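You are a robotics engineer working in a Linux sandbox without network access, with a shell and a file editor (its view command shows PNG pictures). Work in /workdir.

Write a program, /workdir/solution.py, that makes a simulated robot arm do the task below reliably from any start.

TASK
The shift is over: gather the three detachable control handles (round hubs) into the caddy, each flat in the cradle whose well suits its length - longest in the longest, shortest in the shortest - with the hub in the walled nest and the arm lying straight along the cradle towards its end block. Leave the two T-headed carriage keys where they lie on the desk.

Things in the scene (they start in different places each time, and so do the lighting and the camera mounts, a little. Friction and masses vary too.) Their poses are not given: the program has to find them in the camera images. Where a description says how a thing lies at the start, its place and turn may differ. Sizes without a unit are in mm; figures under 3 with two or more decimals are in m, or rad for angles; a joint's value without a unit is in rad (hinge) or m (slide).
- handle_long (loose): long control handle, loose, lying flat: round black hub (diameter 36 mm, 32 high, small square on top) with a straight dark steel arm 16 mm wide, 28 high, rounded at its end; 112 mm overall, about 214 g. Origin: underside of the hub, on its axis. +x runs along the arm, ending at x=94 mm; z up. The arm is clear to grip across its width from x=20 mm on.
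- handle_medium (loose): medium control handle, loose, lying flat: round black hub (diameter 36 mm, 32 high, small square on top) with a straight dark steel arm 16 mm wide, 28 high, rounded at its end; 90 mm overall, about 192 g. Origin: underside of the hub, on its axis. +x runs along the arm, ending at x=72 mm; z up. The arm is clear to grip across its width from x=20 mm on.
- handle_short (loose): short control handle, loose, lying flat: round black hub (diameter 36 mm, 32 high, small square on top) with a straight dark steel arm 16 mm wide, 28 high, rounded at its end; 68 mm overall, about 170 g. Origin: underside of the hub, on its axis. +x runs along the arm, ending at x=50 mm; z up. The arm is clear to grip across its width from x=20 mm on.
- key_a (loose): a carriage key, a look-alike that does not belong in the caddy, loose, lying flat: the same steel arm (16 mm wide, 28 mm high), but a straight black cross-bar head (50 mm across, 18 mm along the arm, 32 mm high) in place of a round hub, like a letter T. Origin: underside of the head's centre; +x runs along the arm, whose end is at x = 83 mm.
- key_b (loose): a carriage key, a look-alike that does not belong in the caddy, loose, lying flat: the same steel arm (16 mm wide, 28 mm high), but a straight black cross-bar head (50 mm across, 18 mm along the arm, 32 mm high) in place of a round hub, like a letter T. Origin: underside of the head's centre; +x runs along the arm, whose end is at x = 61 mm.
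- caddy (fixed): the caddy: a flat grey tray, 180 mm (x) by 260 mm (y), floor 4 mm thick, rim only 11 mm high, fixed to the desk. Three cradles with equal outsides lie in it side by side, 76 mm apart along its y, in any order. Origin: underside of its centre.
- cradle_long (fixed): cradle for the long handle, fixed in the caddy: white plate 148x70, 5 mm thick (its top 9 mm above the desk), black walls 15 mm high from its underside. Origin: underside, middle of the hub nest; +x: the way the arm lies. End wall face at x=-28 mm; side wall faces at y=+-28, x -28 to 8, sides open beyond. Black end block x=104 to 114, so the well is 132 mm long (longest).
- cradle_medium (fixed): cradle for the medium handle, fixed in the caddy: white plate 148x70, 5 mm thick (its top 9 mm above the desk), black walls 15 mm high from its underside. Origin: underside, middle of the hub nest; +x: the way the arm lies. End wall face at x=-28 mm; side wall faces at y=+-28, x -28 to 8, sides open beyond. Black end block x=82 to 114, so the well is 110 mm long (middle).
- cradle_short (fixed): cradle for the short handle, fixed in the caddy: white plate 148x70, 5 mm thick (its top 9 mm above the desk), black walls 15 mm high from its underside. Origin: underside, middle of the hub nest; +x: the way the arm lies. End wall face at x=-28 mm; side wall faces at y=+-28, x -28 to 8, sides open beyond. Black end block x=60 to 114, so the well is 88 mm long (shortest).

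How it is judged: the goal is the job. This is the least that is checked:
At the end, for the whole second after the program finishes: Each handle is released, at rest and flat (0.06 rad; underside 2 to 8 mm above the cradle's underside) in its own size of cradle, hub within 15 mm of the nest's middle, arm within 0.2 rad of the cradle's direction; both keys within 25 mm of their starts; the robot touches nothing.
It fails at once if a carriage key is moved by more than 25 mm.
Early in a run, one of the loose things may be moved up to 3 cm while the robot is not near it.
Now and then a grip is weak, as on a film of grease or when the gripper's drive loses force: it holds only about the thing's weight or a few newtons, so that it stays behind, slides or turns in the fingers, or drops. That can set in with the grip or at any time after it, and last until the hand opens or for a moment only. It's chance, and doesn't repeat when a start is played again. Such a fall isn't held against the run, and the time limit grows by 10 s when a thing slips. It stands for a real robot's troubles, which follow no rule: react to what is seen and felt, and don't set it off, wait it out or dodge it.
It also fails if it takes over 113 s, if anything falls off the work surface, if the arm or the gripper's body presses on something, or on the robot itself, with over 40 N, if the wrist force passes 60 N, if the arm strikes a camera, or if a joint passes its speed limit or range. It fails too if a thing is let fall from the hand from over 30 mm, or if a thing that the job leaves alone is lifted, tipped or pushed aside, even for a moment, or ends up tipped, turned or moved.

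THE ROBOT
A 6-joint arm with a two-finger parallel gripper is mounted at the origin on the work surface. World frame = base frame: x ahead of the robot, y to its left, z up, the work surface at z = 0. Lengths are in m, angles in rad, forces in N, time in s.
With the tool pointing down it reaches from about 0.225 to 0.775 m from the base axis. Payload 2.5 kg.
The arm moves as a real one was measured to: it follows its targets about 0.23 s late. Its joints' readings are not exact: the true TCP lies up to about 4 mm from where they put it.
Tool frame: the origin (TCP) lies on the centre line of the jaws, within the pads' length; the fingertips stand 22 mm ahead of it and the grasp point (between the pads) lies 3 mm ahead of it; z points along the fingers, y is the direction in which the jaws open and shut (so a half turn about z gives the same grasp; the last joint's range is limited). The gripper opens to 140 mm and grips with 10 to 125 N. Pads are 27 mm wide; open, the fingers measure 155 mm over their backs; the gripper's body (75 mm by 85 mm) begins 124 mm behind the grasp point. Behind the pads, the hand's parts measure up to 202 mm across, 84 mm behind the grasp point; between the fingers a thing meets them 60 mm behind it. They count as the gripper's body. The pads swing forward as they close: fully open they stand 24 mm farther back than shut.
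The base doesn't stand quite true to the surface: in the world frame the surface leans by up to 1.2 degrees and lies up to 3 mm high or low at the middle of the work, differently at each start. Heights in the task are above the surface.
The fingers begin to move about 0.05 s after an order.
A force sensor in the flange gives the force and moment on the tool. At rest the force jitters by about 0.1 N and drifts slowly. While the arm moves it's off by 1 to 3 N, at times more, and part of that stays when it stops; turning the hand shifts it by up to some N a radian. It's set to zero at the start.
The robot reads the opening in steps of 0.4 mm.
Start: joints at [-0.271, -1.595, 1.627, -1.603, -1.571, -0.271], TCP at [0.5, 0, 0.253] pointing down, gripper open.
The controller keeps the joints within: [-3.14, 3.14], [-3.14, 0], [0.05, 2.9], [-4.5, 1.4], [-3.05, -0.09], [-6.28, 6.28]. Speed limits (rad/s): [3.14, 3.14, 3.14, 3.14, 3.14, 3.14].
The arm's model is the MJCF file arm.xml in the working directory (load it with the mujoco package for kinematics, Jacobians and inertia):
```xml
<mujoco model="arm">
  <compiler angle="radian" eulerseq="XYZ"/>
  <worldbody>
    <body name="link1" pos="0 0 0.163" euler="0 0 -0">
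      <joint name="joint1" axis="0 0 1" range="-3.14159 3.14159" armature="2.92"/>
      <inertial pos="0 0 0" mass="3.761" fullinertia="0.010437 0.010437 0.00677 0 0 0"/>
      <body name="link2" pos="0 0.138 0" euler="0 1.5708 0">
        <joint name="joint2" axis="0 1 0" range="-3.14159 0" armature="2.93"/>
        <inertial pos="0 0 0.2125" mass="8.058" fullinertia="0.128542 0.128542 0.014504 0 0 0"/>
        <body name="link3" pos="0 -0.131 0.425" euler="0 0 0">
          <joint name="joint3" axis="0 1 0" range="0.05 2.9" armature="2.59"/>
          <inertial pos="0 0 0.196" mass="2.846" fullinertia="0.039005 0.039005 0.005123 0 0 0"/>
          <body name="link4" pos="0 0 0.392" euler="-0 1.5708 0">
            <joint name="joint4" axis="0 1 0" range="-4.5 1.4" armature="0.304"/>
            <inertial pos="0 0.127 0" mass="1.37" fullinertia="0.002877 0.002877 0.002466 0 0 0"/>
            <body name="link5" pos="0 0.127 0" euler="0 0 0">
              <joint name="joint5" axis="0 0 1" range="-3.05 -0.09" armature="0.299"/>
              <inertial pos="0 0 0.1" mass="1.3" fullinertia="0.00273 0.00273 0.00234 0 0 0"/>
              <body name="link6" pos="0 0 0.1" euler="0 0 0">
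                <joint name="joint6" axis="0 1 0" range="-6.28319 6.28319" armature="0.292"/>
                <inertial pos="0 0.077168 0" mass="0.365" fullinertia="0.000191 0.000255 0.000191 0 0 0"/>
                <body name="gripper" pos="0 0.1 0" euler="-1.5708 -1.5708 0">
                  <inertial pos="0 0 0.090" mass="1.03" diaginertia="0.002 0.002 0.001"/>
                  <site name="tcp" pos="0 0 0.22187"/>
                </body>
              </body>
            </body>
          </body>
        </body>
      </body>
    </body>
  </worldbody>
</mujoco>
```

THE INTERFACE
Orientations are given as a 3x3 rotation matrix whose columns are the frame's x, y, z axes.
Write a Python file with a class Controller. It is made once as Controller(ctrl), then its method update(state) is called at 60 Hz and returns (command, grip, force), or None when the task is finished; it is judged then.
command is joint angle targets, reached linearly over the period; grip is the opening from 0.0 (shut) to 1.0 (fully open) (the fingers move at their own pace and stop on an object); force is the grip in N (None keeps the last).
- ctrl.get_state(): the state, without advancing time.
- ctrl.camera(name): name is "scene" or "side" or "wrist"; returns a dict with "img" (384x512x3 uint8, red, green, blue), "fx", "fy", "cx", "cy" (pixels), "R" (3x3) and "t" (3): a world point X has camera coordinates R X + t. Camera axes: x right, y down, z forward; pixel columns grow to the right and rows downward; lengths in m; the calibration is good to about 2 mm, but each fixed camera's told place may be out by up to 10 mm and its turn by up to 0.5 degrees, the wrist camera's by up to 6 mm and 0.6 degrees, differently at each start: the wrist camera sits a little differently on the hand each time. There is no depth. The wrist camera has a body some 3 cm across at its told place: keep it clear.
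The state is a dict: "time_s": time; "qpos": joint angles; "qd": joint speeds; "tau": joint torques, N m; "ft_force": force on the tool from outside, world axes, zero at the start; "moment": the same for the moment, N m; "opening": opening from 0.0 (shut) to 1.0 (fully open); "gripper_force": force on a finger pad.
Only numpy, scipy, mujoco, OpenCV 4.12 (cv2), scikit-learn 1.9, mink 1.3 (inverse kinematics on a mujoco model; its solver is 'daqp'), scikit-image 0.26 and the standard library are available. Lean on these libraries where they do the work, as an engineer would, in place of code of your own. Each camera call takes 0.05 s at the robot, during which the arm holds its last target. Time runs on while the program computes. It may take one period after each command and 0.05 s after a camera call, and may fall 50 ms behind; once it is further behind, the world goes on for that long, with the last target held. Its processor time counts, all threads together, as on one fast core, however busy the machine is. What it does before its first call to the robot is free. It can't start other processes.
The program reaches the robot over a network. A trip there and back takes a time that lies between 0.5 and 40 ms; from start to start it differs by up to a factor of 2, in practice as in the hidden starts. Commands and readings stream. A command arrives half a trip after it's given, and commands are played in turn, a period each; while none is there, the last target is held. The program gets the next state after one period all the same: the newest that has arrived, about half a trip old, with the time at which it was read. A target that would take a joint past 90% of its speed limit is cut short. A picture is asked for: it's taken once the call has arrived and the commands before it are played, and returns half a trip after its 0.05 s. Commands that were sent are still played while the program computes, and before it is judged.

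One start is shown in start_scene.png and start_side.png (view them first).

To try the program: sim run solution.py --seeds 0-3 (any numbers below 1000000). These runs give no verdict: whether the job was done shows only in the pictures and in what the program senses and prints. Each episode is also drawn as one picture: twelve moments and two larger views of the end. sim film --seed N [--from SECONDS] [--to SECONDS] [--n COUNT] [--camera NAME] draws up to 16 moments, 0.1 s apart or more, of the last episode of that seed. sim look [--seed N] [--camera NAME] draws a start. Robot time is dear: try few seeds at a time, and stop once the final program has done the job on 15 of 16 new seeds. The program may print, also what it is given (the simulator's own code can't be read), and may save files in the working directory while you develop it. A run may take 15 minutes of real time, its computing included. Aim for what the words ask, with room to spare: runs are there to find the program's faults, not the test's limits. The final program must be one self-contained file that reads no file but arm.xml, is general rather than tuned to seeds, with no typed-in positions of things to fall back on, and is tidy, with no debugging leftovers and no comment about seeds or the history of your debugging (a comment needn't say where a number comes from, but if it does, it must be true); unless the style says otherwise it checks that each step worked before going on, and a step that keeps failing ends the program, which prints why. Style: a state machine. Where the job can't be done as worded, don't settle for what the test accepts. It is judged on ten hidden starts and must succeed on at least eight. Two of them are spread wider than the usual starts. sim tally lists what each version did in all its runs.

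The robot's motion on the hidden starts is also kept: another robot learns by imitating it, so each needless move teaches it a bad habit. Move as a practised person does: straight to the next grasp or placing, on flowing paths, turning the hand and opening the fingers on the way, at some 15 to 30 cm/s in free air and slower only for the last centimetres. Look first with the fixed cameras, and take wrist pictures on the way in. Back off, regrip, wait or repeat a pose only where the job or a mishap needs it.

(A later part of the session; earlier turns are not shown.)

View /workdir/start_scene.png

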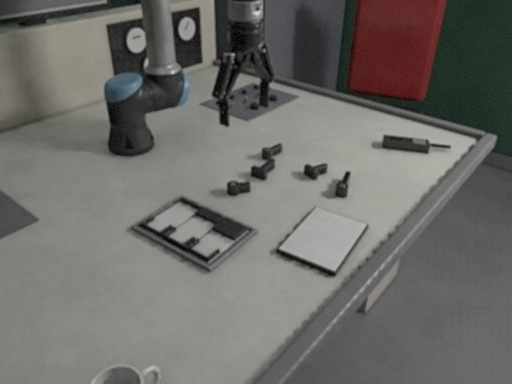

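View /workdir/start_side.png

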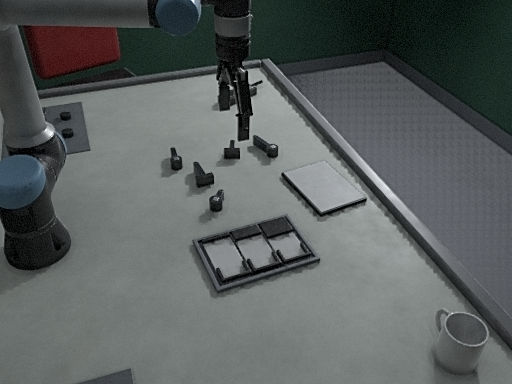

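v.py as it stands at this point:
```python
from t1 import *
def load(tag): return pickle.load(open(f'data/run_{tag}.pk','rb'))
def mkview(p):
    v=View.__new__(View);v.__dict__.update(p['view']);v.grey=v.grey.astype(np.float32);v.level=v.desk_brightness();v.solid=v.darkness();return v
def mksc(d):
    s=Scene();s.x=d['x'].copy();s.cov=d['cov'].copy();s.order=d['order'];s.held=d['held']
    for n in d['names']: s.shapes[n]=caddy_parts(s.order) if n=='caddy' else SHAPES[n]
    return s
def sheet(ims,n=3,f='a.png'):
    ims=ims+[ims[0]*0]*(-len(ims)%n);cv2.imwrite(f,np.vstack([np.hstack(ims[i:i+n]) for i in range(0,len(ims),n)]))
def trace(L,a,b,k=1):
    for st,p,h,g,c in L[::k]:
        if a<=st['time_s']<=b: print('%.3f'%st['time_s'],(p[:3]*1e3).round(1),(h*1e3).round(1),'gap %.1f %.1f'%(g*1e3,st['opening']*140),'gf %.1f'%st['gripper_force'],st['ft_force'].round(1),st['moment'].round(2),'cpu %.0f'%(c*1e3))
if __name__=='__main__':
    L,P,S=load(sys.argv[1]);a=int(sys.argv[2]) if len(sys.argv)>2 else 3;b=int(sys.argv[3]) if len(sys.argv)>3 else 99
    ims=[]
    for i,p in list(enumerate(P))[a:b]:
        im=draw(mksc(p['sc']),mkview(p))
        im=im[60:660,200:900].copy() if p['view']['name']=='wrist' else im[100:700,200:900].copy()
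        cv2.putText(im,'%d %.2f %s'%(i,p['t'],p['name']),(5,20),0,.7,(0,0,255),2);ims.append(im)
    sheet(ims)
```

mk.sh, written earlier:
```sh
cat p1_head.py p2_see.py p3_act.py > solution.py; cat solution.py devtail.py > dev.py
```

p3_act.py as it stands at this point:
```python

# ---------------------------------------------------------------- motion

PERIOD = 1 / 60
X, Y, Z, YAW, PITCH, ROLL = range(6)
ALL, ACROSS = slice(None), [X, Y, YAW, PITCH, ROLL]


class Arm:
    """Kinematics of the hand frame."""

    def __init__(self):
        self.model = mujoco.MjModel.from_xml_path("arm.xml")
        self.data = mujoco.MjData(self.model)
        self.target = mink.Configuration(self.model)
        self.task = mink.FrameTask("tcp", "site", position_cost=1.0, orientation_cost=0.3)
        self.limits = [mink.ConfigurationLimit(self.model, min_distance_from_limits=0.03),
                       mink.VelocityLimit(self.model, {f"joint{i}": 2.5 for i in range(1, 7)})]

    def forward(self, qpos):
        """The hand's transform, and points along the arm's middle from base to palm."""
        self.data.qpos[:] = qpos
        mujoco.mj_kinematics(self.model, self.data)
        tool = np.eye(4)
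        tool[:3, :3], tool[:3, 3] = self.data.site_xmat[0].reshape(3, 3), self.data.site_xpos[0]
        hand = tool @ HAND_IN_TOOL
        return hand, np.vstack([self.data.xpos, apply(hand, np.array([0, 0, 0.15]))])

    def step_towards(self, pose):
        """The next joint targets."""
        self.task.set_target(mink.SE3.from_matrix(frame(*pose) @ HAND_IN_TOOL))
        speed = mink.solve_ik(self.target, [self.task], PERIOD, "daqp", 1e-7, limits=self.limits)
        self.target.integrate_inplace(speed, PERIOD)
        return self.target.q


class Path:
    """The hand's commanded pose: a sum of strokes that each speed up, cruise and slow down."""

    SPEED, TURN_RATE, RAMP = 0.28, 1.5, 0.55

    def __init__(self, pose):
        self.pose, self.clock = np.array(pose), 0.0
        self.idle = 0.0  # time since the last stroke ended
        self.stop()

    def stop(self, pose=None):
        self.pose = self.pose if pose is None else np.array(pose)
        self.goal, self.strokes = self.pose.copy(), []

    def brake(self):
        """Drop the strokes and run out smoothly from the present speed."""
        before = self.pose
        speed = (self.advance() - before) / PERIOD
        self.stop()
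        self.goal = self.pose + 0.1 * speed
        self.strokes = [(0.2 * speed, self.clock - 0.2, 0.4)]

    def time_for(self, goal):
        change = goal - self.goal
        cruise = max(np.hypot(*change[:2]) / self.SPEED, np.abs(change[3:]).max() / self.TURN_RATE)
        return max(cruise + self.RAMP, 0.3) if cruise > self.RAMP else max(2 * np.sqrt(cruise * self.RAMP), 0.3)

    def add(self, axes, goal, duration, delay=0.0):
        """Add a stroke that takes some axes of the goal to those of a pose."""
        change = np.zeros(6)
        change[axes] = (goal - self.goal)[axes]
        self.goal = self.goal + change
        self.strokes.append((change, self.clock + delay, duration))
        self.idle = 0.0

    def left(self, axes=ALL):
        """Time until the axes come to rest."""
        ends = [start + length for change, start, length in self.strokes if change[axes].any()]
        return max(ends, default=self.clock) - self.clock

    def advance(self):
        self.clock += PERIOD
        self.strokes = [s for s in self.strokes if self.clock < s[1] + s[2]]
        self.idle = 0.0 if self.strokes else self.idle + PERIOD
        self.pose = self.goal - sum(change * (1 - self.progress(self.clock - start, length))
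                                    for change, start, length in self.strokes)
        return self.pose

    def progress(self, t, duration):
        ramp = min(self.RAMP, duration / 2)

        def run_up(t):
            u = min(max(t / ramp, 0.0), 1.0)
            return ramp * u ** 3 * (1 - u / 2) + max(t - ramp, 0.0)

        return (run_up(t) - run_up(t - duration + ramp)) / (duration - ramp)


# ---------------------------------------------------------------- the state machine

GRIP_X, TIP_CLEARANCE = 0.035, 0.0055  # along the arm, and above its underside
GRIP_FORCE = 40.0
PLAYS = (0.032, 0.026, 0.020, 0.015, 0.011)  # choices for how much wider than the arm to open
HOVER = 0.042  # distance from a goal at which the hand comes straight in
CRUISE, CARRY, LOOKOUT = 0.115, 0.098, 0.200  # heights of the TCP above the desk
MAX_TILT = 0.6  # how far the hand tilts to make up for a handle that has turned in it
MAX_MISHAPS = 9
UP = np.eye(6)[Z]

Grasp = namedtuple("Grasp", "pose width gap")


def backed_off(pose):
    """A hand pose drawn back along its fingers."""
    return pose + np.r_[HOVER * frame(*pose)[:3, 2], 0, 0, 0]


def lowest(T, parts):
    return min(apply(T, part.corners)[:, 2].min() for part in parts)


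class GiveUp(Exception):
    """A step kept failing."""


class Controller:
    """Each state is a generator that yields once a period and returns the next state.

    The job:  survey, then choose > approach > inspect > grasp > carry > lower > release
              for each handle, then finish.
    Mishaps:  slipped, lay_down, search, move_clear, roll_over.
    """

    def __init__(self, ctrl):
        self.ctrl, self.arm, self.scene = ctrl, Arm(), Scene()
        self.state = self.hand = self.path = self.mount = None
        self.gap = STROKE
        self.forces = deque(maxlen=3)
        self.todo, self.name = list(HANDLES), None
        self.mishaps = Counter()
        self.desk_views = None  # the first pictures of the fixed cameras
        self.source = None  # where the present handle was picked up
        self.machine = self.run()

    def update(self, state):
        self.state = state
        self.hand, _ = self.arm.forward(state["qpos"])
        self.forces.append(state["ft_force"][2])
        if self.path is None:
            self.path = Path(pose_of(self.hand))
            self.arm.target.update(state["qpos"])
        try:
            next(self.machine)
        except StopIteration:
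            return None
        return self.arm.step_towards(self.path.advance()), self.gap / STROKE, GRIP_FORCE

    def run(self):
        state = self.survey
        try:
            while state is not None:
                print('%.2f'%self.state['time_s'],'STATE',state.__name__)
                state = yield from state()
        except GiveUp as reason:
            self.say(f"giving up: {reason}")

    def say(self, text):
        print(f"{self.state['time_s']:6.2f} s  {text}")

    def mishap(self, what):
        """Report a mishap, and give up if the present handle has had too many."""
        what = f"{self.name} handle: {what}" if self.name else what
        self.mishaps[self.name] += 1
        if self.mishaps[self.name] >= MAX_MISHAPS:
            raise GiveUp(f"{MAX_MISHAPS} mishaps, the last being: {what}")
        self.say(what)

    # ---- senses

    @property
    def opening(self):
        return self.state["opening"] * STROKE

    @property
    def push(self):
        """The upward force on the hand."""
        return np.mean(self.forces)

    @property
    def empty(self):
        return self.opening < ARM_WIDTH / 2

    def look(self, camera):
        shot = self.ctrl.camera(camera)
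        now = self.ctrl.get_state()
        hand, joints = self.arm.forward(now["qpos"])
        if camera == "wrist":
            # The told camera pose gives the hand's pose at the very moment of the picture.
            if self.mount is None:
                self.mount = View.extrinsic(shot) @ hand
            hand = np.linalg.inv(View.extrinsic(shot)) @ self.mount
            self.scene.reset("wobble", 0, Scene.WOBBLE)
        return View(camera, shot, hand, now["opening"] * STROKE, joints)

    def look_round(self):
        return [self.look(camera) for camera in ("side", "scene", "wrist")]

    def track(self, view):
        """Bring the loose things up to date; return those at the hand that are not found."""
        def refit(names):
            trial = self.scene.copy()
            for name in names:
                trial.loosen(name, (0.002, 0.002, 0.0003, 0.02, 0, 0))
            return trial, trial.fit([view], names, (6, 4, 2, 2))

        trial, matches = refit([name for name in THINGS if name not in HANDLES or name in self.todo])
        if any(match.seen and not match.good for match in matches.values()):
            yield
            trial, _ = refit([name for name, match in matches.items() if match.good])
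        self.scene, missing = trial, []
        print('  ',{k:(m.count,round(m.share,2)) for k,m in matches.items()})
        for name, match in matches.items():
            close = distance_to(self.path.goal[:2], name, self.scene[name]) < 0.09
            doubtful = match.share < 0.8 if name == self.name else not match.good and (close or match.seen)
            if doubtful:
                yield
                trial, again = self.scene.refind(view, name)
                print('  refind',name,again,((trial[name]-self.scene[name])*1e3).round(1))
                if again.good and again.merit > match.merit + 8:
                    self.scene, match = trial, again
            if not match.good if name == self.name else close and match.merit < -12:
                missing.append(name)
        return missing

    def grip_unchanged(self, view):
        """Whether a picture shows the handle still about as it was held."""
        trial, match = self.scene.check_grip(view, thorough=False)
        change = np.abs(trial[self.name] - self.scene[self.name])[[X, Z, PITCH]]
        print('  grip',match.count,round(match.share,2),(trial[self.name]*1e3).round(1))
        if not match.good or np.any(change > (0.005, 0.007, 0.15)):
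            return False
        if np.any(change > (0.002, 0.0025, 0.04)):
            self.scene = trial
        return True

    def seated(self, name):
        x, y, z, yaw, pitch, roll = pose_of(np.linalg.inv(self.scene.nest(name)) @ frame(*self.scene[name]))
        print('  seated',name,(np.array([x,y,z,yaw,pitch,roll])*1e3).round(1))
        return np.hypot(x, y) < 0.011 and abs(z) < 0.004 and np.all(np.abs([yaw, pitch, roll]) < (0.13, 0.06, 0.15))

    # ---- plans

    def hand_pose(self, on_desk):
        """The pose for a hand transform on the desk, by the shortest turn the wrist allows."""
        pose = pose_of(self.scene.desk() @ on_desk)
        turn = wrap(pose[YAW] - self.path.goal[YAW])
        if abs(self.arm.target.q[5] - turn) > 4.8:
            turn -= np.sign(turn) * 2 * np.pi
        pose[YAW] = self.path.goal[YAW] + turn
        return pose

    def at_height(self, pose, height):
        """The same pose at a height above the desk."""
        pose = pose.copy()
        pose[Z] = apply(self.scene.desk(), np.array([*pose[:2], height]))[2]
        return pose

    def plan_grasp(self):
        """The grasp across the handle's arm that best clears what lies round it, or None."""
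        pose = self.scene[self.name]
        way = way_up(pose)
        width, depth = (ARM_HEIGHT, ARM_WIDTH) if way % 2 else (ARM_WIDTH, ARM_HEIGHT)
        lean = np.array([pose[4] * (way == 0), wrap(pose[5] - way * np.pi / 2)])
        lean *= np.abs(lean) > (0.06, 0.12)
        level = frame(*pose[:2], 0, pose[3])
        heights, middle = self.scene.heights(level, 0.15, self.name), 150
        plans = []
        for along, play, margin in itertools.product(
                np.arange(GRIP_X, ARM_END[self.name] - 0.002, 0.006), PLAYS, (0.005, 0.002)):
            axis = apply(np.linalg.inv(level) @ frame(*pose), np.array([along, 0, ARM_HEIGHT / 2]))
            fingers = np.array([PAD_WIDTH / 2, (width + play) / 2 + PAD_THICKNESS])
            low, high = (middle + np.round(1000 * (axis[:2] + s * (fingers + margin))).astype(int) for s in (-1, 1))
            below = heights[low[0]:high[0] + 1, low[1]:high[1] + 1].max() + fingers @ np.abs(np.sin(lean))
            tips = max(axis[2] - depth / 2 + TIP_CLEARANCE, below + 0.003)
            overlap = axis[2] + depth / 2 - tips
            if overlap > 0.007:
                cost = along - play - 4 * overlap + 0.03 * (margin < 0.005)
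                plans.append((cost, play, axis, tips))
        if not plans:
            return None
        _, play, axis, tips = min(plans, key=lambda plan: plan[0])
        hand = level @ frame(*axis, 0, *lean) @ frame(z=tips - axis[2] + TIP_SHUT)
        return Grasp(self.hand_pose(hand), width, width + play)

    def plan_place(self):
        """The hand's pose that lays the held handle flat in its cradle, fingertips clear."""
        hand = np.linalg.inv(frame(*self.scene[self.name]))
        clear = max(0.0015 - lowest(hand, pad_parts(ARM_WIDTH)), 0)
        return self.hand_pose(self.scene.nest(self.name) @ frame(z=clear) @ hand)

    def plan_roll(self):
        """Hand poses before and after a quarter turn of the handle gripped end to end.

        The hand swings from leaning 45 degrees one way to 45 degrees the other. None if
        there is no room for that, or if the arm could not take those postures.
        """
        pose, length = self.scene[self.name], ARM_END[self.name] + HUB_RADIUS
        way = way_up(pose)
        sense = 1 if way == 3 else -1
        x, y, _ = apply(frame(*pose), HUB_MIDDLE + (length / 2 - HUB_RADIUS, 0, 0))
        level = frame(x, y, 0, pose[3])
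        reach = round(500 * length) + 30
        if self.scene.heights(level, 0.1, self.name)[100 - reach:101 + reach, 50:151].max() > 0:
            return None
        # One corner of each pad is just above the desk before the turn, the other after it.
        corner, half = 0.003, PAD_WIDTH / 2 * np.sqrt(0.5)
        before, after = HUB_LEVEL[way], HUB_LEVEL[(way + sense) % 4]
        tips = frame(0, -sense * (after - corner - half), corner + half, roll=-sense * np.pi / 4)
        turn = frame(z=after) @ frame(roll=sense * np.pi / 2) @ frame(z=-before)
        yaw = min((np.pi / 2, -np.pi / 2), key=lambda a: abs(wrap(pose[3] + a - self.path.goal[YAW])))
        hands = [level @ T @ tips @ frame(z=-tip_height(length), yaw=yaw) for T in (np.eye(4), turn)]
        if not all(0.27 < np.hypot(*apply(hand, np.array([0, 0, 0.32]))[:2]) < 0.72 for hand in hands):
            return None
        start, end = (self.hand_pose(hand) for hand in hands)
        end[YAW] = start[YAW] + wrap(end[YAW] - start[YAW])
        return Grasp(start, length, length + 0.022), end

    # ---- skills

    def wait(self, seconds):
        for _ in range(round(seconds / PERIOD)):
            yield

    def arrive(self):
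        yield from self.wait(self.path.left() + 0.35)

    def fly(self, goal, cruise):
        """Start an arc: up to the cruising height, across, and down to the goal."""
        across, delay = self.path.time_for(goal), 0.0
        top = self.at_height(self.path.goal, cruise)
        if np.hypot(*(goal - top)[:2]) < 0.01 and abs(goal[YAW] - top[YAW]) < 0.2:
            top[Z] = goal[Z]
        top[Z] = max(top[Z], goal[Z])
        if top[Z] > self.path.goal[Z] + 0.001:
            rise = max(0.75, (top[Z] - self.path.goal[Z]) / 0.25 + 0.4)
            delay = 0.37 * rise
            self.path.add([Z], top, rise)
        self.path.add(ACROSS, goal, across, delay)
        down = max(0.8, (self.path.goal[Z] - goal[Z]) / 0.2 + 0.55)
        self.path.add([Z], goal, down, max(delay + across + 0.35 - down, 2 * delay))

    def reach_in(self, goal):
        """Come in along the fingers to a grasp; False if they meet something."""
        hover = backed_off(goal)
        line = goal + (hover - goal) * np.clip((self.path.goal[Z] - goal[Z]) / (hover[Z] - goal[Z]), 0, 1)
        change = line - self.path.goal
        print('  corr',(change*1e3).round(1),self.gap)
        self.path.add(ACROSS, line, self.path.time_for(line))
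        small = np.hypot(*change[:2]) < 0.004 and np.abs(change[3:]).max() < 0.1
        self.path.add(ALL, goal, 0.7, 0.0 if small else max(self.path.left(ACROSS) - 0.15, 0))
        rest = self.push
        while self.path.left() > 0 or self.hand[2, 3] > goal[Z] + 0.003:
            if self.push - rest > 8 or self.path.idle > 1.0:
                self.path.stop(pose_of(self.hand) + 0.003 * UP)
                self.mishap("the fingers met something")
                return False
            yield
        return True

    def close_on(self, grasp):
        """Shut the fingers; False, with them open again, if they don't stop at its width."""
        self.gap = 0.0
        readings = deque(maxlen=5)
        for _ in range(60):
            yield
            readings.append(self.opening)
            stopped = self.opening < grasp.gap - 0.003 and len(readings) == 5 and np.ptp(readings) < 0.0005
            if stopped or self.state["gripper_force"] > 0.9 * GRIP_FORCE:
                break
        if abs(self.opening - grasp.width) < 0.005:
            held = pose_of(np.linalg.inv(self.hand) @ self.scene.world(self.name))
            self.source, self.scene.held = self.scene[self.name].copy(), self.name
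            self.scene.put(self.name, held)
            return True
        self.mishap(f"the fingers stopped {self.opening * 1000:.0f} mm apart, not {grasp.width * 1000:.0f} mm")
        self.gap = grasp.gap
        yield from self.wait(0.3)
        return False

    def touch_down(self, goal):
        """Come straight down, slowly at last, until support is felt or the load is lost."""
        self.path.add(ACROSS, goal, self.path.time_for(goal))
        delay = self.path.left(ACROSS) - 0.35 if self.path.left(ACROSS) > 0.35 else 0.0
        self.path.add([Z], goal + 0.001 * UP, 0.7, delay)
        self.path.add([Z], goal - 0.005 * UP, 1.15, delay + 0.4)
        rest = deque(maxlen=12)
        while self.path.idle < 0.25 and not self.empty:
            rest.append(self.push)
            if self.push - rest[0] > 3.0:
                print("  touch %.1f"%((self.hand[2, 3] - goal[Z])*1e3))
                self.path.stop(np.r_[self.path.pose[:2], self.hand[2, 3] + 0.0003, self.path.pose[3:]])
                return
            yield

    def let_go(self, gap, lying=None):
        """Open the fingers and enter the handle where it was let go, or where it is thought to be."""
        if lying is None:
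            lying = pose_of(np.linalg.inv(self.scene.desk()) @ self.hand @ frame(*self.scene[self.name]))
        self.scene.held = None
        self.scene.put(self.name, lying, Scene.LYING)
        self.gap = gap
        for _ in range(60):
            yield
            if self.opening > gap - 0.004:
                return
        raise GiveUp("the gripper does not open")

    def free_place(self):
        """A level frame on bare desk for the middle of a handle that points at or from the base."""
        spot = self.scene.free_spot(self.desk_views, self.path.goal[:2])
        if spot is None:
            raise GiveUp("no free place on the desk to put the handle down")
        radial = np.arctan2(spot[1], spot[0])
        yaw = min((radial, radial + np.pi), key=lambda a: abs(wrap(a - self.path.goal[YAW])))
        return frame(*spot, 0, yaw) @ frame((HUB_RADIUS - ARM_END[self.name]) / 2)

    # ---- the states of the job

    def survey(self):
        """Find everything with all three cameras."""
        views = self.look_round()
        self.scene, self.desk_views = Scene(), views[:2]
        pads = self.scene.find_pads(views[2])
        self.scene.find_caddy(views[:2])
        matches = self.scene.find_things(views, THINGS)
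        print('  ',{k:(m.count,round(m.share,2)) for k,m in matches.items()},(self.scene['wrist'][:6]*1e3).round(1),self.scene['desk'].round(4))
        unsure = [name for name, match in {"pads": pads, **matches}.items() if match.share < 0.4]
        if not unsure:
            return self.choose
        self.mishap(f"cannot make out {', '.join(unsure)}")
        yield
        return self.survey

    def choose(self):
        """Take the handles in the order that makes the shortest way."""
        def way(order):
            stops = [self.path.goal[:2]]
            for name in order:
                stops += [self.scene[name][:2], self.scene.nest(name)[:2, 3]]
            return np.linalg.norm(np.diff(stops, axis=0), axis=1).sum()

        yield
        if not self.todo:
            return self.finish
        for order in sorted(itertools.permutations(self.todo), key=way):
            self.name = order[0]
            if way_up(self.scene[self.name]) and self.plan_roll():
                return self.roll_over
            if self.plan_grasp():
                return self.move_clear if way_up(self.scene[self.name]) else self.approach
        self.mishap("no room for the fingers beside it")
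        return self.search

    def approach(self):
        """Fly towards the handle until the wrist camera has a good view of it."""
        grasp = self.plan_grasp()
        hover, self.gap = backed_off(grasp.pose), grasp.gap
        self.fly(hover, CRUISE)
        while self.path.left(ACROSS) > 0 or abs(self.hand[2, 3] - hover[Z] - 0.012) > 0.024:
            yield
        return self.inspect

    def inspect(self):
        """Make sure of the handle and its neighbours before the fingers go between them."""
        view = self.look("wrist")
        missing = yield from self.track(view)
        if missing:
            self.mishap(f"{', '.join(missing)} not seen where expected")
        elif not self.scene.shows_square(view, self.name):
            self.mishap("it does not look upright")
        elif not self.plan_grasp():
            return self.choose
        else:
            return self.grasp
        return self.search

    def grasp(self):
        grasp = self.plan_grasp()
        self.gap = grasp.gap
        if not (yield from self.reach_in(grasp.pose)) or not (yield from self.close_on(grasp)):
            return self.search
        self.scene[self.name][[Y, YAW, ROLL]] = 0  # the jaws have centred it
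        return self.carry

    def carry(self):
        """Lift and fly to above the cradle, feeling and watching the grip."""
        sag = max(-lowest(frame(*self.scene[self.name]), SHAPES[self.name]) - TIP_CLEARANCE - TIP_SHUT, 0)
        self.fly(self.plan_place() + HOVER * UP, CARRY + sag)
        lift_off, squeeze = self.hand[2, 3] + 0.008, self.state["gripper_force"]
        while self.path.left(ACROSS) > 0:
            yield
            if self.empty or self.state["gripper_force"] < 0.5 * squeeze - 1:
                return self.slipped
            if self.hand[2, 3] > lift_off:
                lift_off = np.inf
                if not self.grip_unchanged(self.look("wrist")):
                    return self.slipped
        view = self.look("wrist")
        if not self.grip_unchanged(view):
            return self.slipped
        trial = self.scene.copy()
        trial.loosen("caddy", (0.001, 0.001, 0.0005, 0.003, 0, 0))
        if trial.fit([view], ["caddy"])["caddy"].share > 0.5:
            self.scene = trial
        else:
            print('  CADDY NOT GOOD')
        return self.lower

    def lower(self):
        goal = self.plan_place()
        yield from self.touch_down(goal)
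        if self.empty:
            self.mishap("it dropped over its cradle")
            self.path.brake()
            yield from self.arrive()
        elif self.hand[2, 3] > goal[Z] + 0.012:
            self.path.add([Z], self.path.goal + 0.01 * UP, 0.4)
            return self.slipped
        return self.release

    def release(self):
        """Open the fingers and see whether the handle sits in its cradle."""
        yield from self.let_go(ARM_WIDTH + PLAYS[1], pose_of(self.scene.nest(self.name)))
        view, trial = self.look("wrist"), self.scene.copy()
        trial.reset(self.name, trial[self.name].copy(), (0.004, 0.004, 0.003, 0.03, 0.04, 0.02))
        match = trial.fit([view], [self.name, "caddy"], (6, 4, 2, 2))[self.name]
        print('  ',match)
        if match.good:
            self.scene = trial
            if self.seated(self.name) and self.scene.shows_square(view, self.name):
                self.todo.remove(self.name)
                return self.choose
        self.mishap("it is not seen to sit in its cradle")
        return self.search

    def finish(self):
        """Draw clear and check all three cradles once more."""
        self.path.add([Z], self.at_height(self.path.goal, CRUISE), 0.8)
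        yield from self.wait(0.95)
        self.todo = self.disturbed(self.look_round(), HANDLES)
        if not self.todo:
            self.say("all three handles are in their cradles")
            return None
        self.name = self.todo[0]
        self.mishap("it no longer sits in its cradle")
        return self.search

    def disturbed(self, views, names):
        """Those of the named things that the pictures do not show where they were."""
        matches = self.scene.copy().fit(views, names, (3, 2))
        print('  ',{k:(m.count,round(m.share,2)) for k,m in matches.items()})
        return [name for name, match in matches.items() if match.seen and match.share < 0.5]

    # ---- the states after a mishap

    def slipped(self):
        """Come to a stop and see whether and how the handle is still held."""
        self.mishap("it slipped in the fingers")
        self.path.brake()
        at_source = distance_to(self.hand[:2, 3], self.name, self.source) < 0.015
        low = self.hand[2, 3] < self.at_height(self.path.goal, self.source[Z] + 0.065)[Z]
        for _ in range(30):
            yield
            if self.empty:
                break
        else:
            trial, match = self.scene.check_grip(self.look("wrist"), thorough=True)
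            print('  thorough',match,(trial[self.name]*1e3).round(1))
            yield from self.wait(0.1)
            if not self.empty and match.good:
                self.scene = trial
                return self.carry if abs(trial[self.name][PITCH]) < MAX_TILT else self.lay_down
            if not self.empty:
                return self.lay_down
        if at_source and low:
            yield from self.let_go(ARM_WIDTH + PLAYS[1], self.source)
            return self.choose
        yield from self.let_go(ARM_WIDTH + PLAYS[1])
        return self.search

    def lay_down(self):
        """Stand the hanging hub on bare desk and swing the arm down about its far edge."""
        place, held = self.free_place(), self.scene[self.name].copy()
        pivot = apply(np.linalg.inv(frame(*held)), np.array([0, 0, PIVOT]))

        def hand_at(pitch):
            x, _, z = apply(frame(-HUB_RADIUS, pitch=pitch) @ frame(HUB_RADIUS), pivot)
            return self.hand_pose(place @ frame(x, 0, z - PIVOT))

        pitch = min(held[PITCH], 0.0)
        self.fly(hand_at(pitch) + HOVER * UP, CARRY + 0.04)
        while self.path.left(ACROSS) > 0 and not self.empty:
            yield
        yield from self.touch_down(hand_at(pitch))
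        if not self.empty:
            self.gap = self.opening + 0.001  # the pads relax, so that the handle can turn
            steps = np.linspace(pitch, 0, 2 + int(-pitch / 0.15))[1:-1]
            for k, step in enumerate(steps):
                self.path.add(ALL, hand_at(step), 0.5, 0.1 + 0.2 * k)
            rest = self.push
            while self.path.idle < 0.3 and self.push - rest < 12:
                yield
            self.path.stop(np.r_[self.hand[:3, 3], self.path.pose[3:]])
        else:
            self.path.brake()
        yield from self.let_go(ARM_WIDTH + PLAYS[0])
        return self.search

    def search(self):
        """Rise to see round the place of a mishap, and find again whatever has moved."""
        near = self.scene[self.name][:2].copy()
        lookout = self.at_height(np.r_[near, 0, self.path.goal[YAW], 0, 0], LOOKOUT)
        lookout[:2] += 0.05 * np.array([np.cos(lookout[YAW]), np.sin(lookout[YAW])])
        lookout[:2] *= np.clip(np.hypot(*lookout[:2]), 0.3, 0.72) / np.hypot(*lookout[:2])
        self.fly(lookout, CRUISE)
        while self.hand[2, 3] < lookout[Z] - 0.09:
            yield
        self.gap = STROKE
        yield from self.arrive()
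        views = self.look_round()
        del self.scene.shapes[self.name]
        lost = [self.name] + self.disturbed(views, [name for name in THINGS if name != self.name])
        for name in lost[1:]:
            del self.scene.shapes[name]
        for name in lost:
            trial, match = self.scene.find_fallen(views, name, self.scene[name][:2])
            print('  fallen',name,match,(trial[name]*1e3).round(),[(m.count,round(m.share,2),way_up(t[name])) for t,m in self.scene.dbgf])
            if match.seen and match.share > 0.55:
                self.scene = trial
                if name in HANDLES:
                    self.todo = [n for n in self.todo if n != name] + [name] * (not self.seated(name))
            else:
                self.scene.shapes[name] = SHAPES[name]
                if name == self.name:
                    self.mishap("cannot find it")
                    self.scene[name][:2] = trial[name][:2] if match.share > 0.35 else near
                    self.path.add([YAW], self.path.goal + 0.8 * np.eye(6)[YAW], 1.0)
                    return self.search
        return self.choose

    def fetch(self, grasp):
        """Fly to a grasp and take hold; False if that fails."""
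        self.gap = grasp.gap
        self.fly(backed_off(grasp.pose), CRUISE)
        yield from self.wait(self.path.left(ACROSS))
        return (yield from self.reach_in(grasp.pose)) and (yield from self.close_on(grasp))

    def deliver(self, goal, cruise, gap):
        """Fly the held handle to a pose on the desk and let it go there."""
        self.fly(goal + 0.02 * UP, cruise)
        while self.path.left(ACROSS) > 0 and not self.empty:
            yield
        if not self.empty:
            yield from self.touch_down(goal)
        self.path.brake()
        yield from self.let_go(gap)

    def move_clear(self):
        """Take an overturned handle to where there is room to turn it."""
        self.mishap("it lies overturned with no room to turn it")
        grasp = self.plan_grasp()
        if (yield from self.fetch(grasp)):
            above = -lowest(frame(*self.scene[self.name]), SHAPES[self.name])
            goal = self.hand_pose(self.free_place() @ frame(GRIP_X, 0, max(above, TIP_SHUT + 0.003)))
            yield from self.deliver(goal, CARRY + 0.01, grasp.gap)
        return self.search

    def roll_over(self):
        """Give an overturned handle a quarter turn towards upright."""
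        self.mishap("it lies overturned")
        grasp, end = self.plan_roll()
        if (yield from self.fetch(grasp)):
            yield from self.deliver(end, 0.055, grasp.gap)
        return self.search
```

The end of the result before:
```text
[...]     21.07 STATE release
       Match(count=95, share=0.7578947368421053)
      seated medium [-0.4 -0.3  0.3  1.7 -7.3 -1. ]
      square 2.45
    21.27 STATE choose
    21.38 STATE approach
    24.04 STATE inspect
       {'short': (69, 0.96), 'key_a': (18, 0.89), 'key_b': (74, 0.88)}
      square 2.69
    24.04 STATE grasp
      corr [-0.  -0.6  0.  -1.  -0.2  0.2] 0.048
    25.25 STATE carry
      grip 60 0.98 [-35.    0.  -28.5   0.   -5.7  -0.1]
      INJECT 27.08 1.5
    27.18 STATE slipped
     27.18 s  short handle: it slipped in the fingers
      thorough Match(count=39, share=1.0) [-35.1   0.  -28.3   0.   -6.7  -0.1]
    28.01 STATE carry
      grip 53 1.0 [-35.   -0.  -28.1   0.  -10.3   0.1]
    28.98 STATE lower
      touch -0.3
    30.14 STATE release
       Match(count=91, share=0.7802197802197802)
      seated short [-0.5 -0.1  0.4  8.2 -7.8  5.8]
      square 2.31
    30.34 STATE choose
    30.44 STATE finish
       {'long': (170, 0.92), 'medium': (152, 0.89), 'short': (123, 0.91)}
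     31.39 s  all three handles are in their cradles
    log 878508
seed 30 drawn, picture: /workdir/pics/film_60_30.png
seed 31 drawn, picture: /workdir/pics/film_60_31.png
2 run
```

```bash
cd /workdir; python - <<'E'
s=open('p3_act.py').read()
s=s.replace("yield from self.let_go(ARM_WIDTH + PLAYS[1], self.source)","yield from self.let_go(ARM_WIDTH + PLAYS[-1], self.source)").replace('''        yield from self.let_go(ARM_WIDTH + PLAYS[1])
        return self.search''','''        yield from self.let_go(ARM_WIDTH + PLAYS[-1])
        return self.search''')
open('p3_act.py','w').write(s)
E
sed -i 's/\.01578/.01597/' droptail.py; sh mk.sh; python v.py 965655 3 12; sim run drop.py --seeds 32-33 > r.txt; cut -c1-230 r.txt | grep -vE "square|corr|STATE (choose|inspect|release|lower)"
```

View /workdir/a.png

```text
seed 32: ran (30.42 s, 4.68 s of it while the program computed)
  peaks (forces smoothed over 0.04 s; joint_speed as a share of its limit): {'wrist_N': 20.51, 'joint_speed': 0.79}
  printed:
    0.00 STATE survey
       {'long': (128, 1.0), 'medium': (145, 0.95), 'short': (120, 0.97), 'key_a': (131, 0.98), 'key_b': (92, 0.87), 'caddy': (497, 0.94)} [ 1.   2.  -5.   5.8 -6.4  1.4] [ 0.0002 -0.0067 -0.0008]
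    1.38 STATE approach
       {'long': (0, 0.0), 'medium': (40, 0.68), 'short': (69, 0.94), 'key_a': (52, 0.88), 'key_b': (0, 0.0)}
    3.24 STATE grasp
    4.46 STATE carry
      grip 61 1.0 [-34.4   0.1 -28.5   0.1 -15.8  -0.2]
      INJECT 5.94 1.5
    6.04 STATE slipped
      6.04 s  short handle: it slipped in the fingers
      thorough Match(count=28, share=0.14285714285714285) [ 1.6700e+01 -0.0000e+00 -5.3900e+01  1.0000e-01 -1.5933e+03  1.0000e-01]
    6.88 STATE lay_down
    7.87 STATE search
       {'long': (35, 0.34), 'medium': (80, 0.95), 'key_a': (55, 0.96), 'key_b': (32, 0.94)}
      level Match(count=77, share=0.5714285714285714) Match(count=77, share=0.5844155844155844)
      fallen short Match(count=77, share=0.5844155844155844) [  158.  -436.    15. -1459.   195.  1521.] [(85, 0.33, 0), (77, 0.58, 1), (63, 0.44, 2), (80, 0.39, 3), (73, 0.41, 1), (109, 0.45, 1)]
      seated short [ -195.6   245.9     6.2 -2919.5   195.2  1520.6]
      level Match(count=43, share=0.3953488372093023) Match(count=44, share=0.5227272727272727)
      fallen long Match(count=44, share=0.5227272727272727) [  400.   208.    18. -1716.    63. -1561.] [(39, 0.36, 2), (44, 0.52, 3), (38, 0.5, 0), (40, 0.4, 1), (38, 0.53, 2), (41, 0.49, 3)]
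    10.22 STATE roll_over
     10.22 s  short handle: it lies overturned
     13.52 s  short handle: the fingers stopped 0 mm apart, not 68 mm
    13.82 STATE search
       {'long': (75, 0.36), 'medium': (83, 0.93), 'key_a': (81, 0.99), 'key_b': (65, 0.98)}
      level Match(count=44, share=0.5227272727272727) Match(count=44, share=0.5227272727272727)
      fallen short Match(count=44, share=0.5227272727272727) [ -68. -411.   18.   -4.  240. 1571.] [(29, 0.14, 2), (58, 0.29, 0), (28, 0.25, 1), (49, 0.33, 2), (42, 0.4, 3), (44, 0.52, 1)]
     15.65 s  short handle: cannot find it
    15.65 STATE search
       {'long': (0, 0.0), 'medium': (82, 0.95), 'key_a': (87, 0.98), 'key_b': (65, 0.97)}
      level Match(count=48, share=0.2916666666666667) Match(count=48, share=0.4791666666666667)
      fallen short Match(count=48, share=0.4791666666666667) [   94.  -520.    30. -2731.    52. -3023.] [(51, 0.25, 1), (50, 0.46, 3), (49, 0.33, 2), (46, 0.48, 2), (47, 0.45, 2), (48, 0.48, 2)]
     18.27 s  short handle: cannot find it
    18.27 STATE search
       {'long': (0, 0.0), 'medium': (82, 0.95), 'key_a': (87, 0.98), 'key_b': (65, 0.97)}
      level Match(count=50, share=0.28) Match(count=48, share=0.4375)
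      fallen short Match(count=48, share=0.4375) [  377.  -227.    27. -1434.   211.  1598.] [(49, 0.37, 2), (58, 0.24, 3), (69, 0.16, 0), (48, 0.44, 1), (51, 0.14, 2), (59, 0.27, 3)]
     20.93 s  short handle: cannot find it
    20.93 STATE search
       {'long': (0, 0.0), 'medium': (74, 0.92), 'key_a': (45, 0.96), 'key_b': (32, 0.94)}
      level Match(count=80, share=0.4125) Match(count=80, share=0.4125)
      fallen short Match(count=80, share=0.4125) [ 352. -240.   33.  958.  154. 3143.] [(60, 0.2, 1), (67, 0.28, 2), (67, 0.22, 3), (80, 0.41, 2), (79, 0.32, 2), (80, 0.36, 1)]
     24.35 s  short handle: cannot find it
    24.35 STATE search
       {'long': (0, 0.0), 'medium': (82, 0.93), 'key_a': (52, 0.96), 'key_b': (33, 0.94)}
      level Match(count=58, share=0.10344827586206896) Match(count=46, share=0.2826086956521739)
      fallen short Match(count=46, share=0.2826086956521739) [ 142. -480.   11. 3110.  228. 1585.] [(54, 0.15, 2), (50, 0.12, 3), (78, 0.14, 0), (46, 0.28, 1), (54, 0.2, 2), (54, 0.24, 3)]
     26.35 s  short handle: cannot find it
    26.35 STATE search
       {'long': (0, 0.0), 'medium': (83, 0.93), 'key_a': (65, 0.95), 'key_b': (33, 0.94)}
      level Match(count=81, share=0.48148148148148145) Match(count=80, share=0.45)
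      fallen short Match(count=81, share=0.48148148148148145) [ 352. -240.   33.  914.  120. 3142.] [(64, 0.39, 3), (115, 0.33, 1), (99, 0.33, 3), (84, 0.42, 2), (89, 0.37, 2), (80, 0.45, 2)]
     28.32 s  giving up: 9 mishaps, the last being: short handle: cannot find it
    log 201265
seed 33: ran (51.4 s, 5.87 s of it while the program computed)
  peaks (forces smoothed over 0.04 s; joint_speed as a share of its limit): {'wrist_N': 17.29, 'joint_speed': 0.61}
  printed:
    0.00 STATE survey
       {'long': (155, 0.92), 'medium': (131, 0.94), 'short': (113, 0.96), 'key_a': (109, 0.89), 'key_b': (67, 0.97), 'caddy': (495, 0.94)} [ 1.2 -3.6 -2.7  4.2 -3.3  0.9] [-0.0012  0.0146 -0.001 ]
    1.38 STATE approach
       {'long': (0, 0.0), 'medium': (69, 0.48), 'short': (69, 0.99), 'key_a': (54, 1.0), 'key_b': (34, 0.88)}
      refind medium Match(count=70, share=0.6285714285714286) [-1.1  1.2  0.  28.9 -0.1  0.1]
    3.31 STATE grasp
    4.42 STATE carry
      grip 61 0.98 [-35.2   0.1 -28.4  -0.   -2.7  -0.3]
      grip 50 1.0 [-35.7   0.1 -27.9  -0.2  13.6  -0.2]
      INJECT 7.53 1.5
      touch 40.9
    7.81 STATE slipped
      7.81 s  short handle: it slipped in the fingers
      thorough Match(count=50, share=1.0) [-8.100e+00  3.000e-01 -5.650e+01 -0.000e+00 -8.591e+02  0.000e+00]
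    8.62 STATE lay_down
      touch 12.0
    11.12 STATE search
       {'long': (125, 0.39), 'medium': (77, 0.92), 'key_a': (61, 0.98), 'key_b': (69, 0.99)}
      level Match(count=148, share=0.9864864864864865) Match(count=148, share=0.9932432432432432)
      fallen short Match(count=148, share=0.9864864864864865) [ 324. -262.    0. 2488.   -0.    0.] [(127, 0.54, 2), (154, 0.68, 0), (161, 0.65, 0), (164, 0.62, 0), (123, 0.98, 2), (148, 0.99, 0)]
      seated short [ 1.3500e+01  1.2230e+02 -8.8000e+00  1.0687e+03 -1.3000e+00 -1.0000e+00]
      level Match(count=107, share=1.0) Match(count=107, share=1.0)
      fallen long Match(count=107, share=1.0) [ 449.   46.   33.  955.   58. 3141.] [(107, 0.4, 0), (107, 0.64, 3), (115, 0.46, 3), (110, 0.53, 1), (107, 1.0, 2), (113, 0.97, 0)]
      seated long [  336.5   197.1    24.2  -465.     57.  -3140.8]
    13.40 STATE approach
       {'long': (0, 0.0), 'medium': (0, 0.0), 'short': (71, 0.99), 'key_a': (0, 0.0), 'key_b': (0, 0.0)}
    14.42 STATE grasp
    15.62 STATE carry
      grip 60 1.0 [-35.1   0.1 -28.5  -0.3   3.4  -0.1]
      grip 43 1.0 [-35.1   0.1 -28.4  -0.2   4.   -0.1]
      touch 0.4
       Match(count=89, share=0.8426966292134831)
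      seated short [-1.  -0.5 -0.7 10.2  2.7  1. ]
    18.65 STATE move_clear
     18.65 s  long handle: it lies overturned with no room to turn it
      touch -0.4
    24.52 STATE search
       {'medium': (131, 0.94), 'short': (75, 1.0), 'key_a': (158, 0.91), 'key_b': (75, 0.96)}
      level Match(count=188, share=0.9574468085106383) Match(count=190, share=0.9526315789473684)
      fallen long Match(count=188, share=0.9574468085106383) [523.  19.  -0.  38.   0.  -0.] [(166, 0.46, 2), (170, 0.66, 3), (161, 0.46, 2), (165, 0.58, 2), (164, 0.96, 2), (190, 0.95, 0)]
      seated long [ 3.202e+02  1.206e+02 -9.000e+00 -1.381e+03  8.000e-01  1.500e+00]
    26.66 STATE approach
       {'long': (21, 0.76), 'medium': (83, 0.93), 'key_a': (56, 1.0), 'key_b': (0, 0.0)}
    28.52 STATE grasp
    29.72 STATE carry
      grip 60 1.0 [-34.9   0.1 -29.    0.   -2.2  -0.4]
      INJECT 31.84 1.5
    31.94 STATE slipped
     31.94 s  medium handle: it slipped in the fingers
      thorough Match(count=27, share=0.18518518518518517) [ 1.9800e+01 -1.0000e-01 -5.2700e+01  2.0000e-01 -1.6248e+03  2.0000e-01]
    32.77 STATE lay_down
    33.73 STATE search
       {'long': (89, 0.94), 'short': (108, 0.94), 'key_a': (84, 0.95), 'key_b': (35, 0.97)}
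      level Match(count=64, share=0.421875) Match(count=63, share=0.1746031746031746)
      fallen medium Match(count=64, share=0.421875) [  820.  -570.    18. -2427.   157.  1571.] [(69, 0.09, 2), (78, 0.1, 3), (72, 0.08, 0), (63, 0.17, 1), (56, 0.11, 2), (61, 0.16, 3)]
     35.08 s  medium handle: cannot find it
    35.08 STATE search
       {'long': (117, 0.95), 'short': (71, 0.97), 'key_a': (84, 0.96), 'key_b': (34, 0.97)}
      level Match(count=123, share=0.06504065040650407) Match(count=123, share=0.06504065040650407)
      fallen medium Match(count=123, share=0.06504065040650407) [  947.  -304.    17.    63.   159. -1546.] [(119, 0.03, 2), (123, 0.07, 3), (148, 0.02, 0), (123, 0.06, 1), (122, 0.02, 2), (144, 0.05, 3)]
     37.60 s  medium handle: cannot find it
    37.60 STATE search
       {'long': (118, 0.95), 'short': (58, 1.0), 'key_a': (84, 0.96), 'key_b': (34, 0.97)}
      level Match(count=119, share=0.05042016806722689) Match(count=120, share=0.041666666666666664)
      fallen medium Match(count=120, share=0.041666666666666664) [ 953. -292.   32.  176.   77. 3145.] [(120, 0.04, 2), (123, 0.04, 3), (146, 0.02, 0), (125, 0.04, 1), (124, 0.02, 2), (144, 0.05, 3)]
     39.56 s  medium handle: cannot find it
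    39.56 STATE search
       {'long': (118, 0.94), 'short': (114, 0.94), 'key_a': (84, 0.96), 'key_b': (34, 0.97)}
      level Match(count=120, share=0.05) Match(count=119, share=0.04201680672268908)
      fallen medium Match(count=119, share=0.04201680672268908) [ 952. -291.   32.  179.   78. 3146.] [(119, 0.04, 2), (122, 0.04, 3), (145, 0.02, 0), (125, 0.04, 1), (124, 0.02, 2), (145, 0.05, 3)]
     41.52 s  medium handle: cannot find it
    41.52 STATE search
       {'long': (121, 0.95), 'short': (73, 0.93), 'key_a': (84, 0.96), 'key_b': (35, 0.97)}
      level Match(count=118, share=0.05084745762711865) Match(count=119, share=0.03361344537815126)
      fallen medium Match(count=119, share=0.03361344537815126) [ 953. -291.   32.  178.   80. 3149.] [(119, 0.03, 2), (123, 0.04, 3), (146, 0.02, 0), (125, 0.04, 1), (124, 0.02, 2), (143, 0.05, 3)]
     43.50 s  medium handle: cannot find it
    43.50 STATE search
       {'long': (117, 0.96), 'short': (59, 1.0), 'key_a': (84, 0.95), 'key_b': (34, 0.97)}
      level Match(count=119, share=0.05042016806722689) Match(count=120, share=0.05)
      fallen medium Match(count=120, share=0.05) [ 953. -292.   32.  176.   79. 3152.] [(120, 0.05, 2), (122, 0.04, 3), (146, 0.02, 0), (125, 0.04, 1), (121, 0.02, 2), (142, 0.05, 3)]
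     45.42 s  medium handle: cannot find it
    45.42 STATE search
       {'long': (119, 0.95), 'short': (115, 0.94), 'key_a': (84, 0.96), 'key_b': (40, 0.97)}
      level Match(count=120, share=0.041666666666666664) Match(count=120, share=0.041666666666666664)
      fallen medium Match(count=120, share=0.041666666666666664) [ 953. -291.   32.  177.   78. 3146.] [(120, 0.04, 2), (121, 0.04, 3), (146, 0.02, 0), (125, 0.04, 1), (124, 0.02, 2), (144, 0.05, 3)]
     47.40 s  medium handle: cannot find it
    47.40 STATE search
       {'long': (121, 0.92), 'short': (95, 0.95), 'key_a': (84, 0.94), 'key_b': (45, 0.98)}
      level Match(count=103, share=0.0) Match(count=103, share=0.0)
      fallen medium Match(count=103, share=0.0) [1084. -301.   18. 2967.  157. 1571.] [(124, 0.02, 2), (143, 0.05, 3), (123, 0.0, 0), (103, 0.0, 1), (104, 0.0, 2), (114, 0.0, 3)]
     49.36 s  giving up: 9 mishaps, the last being: medium handle: cannot find it
    log 151060
seed 32 drawn, picture: /workdir/pics/film_62_32.png
seed 33 drawn, picture: /workdir/pics/film_62_33.png
2 run
```

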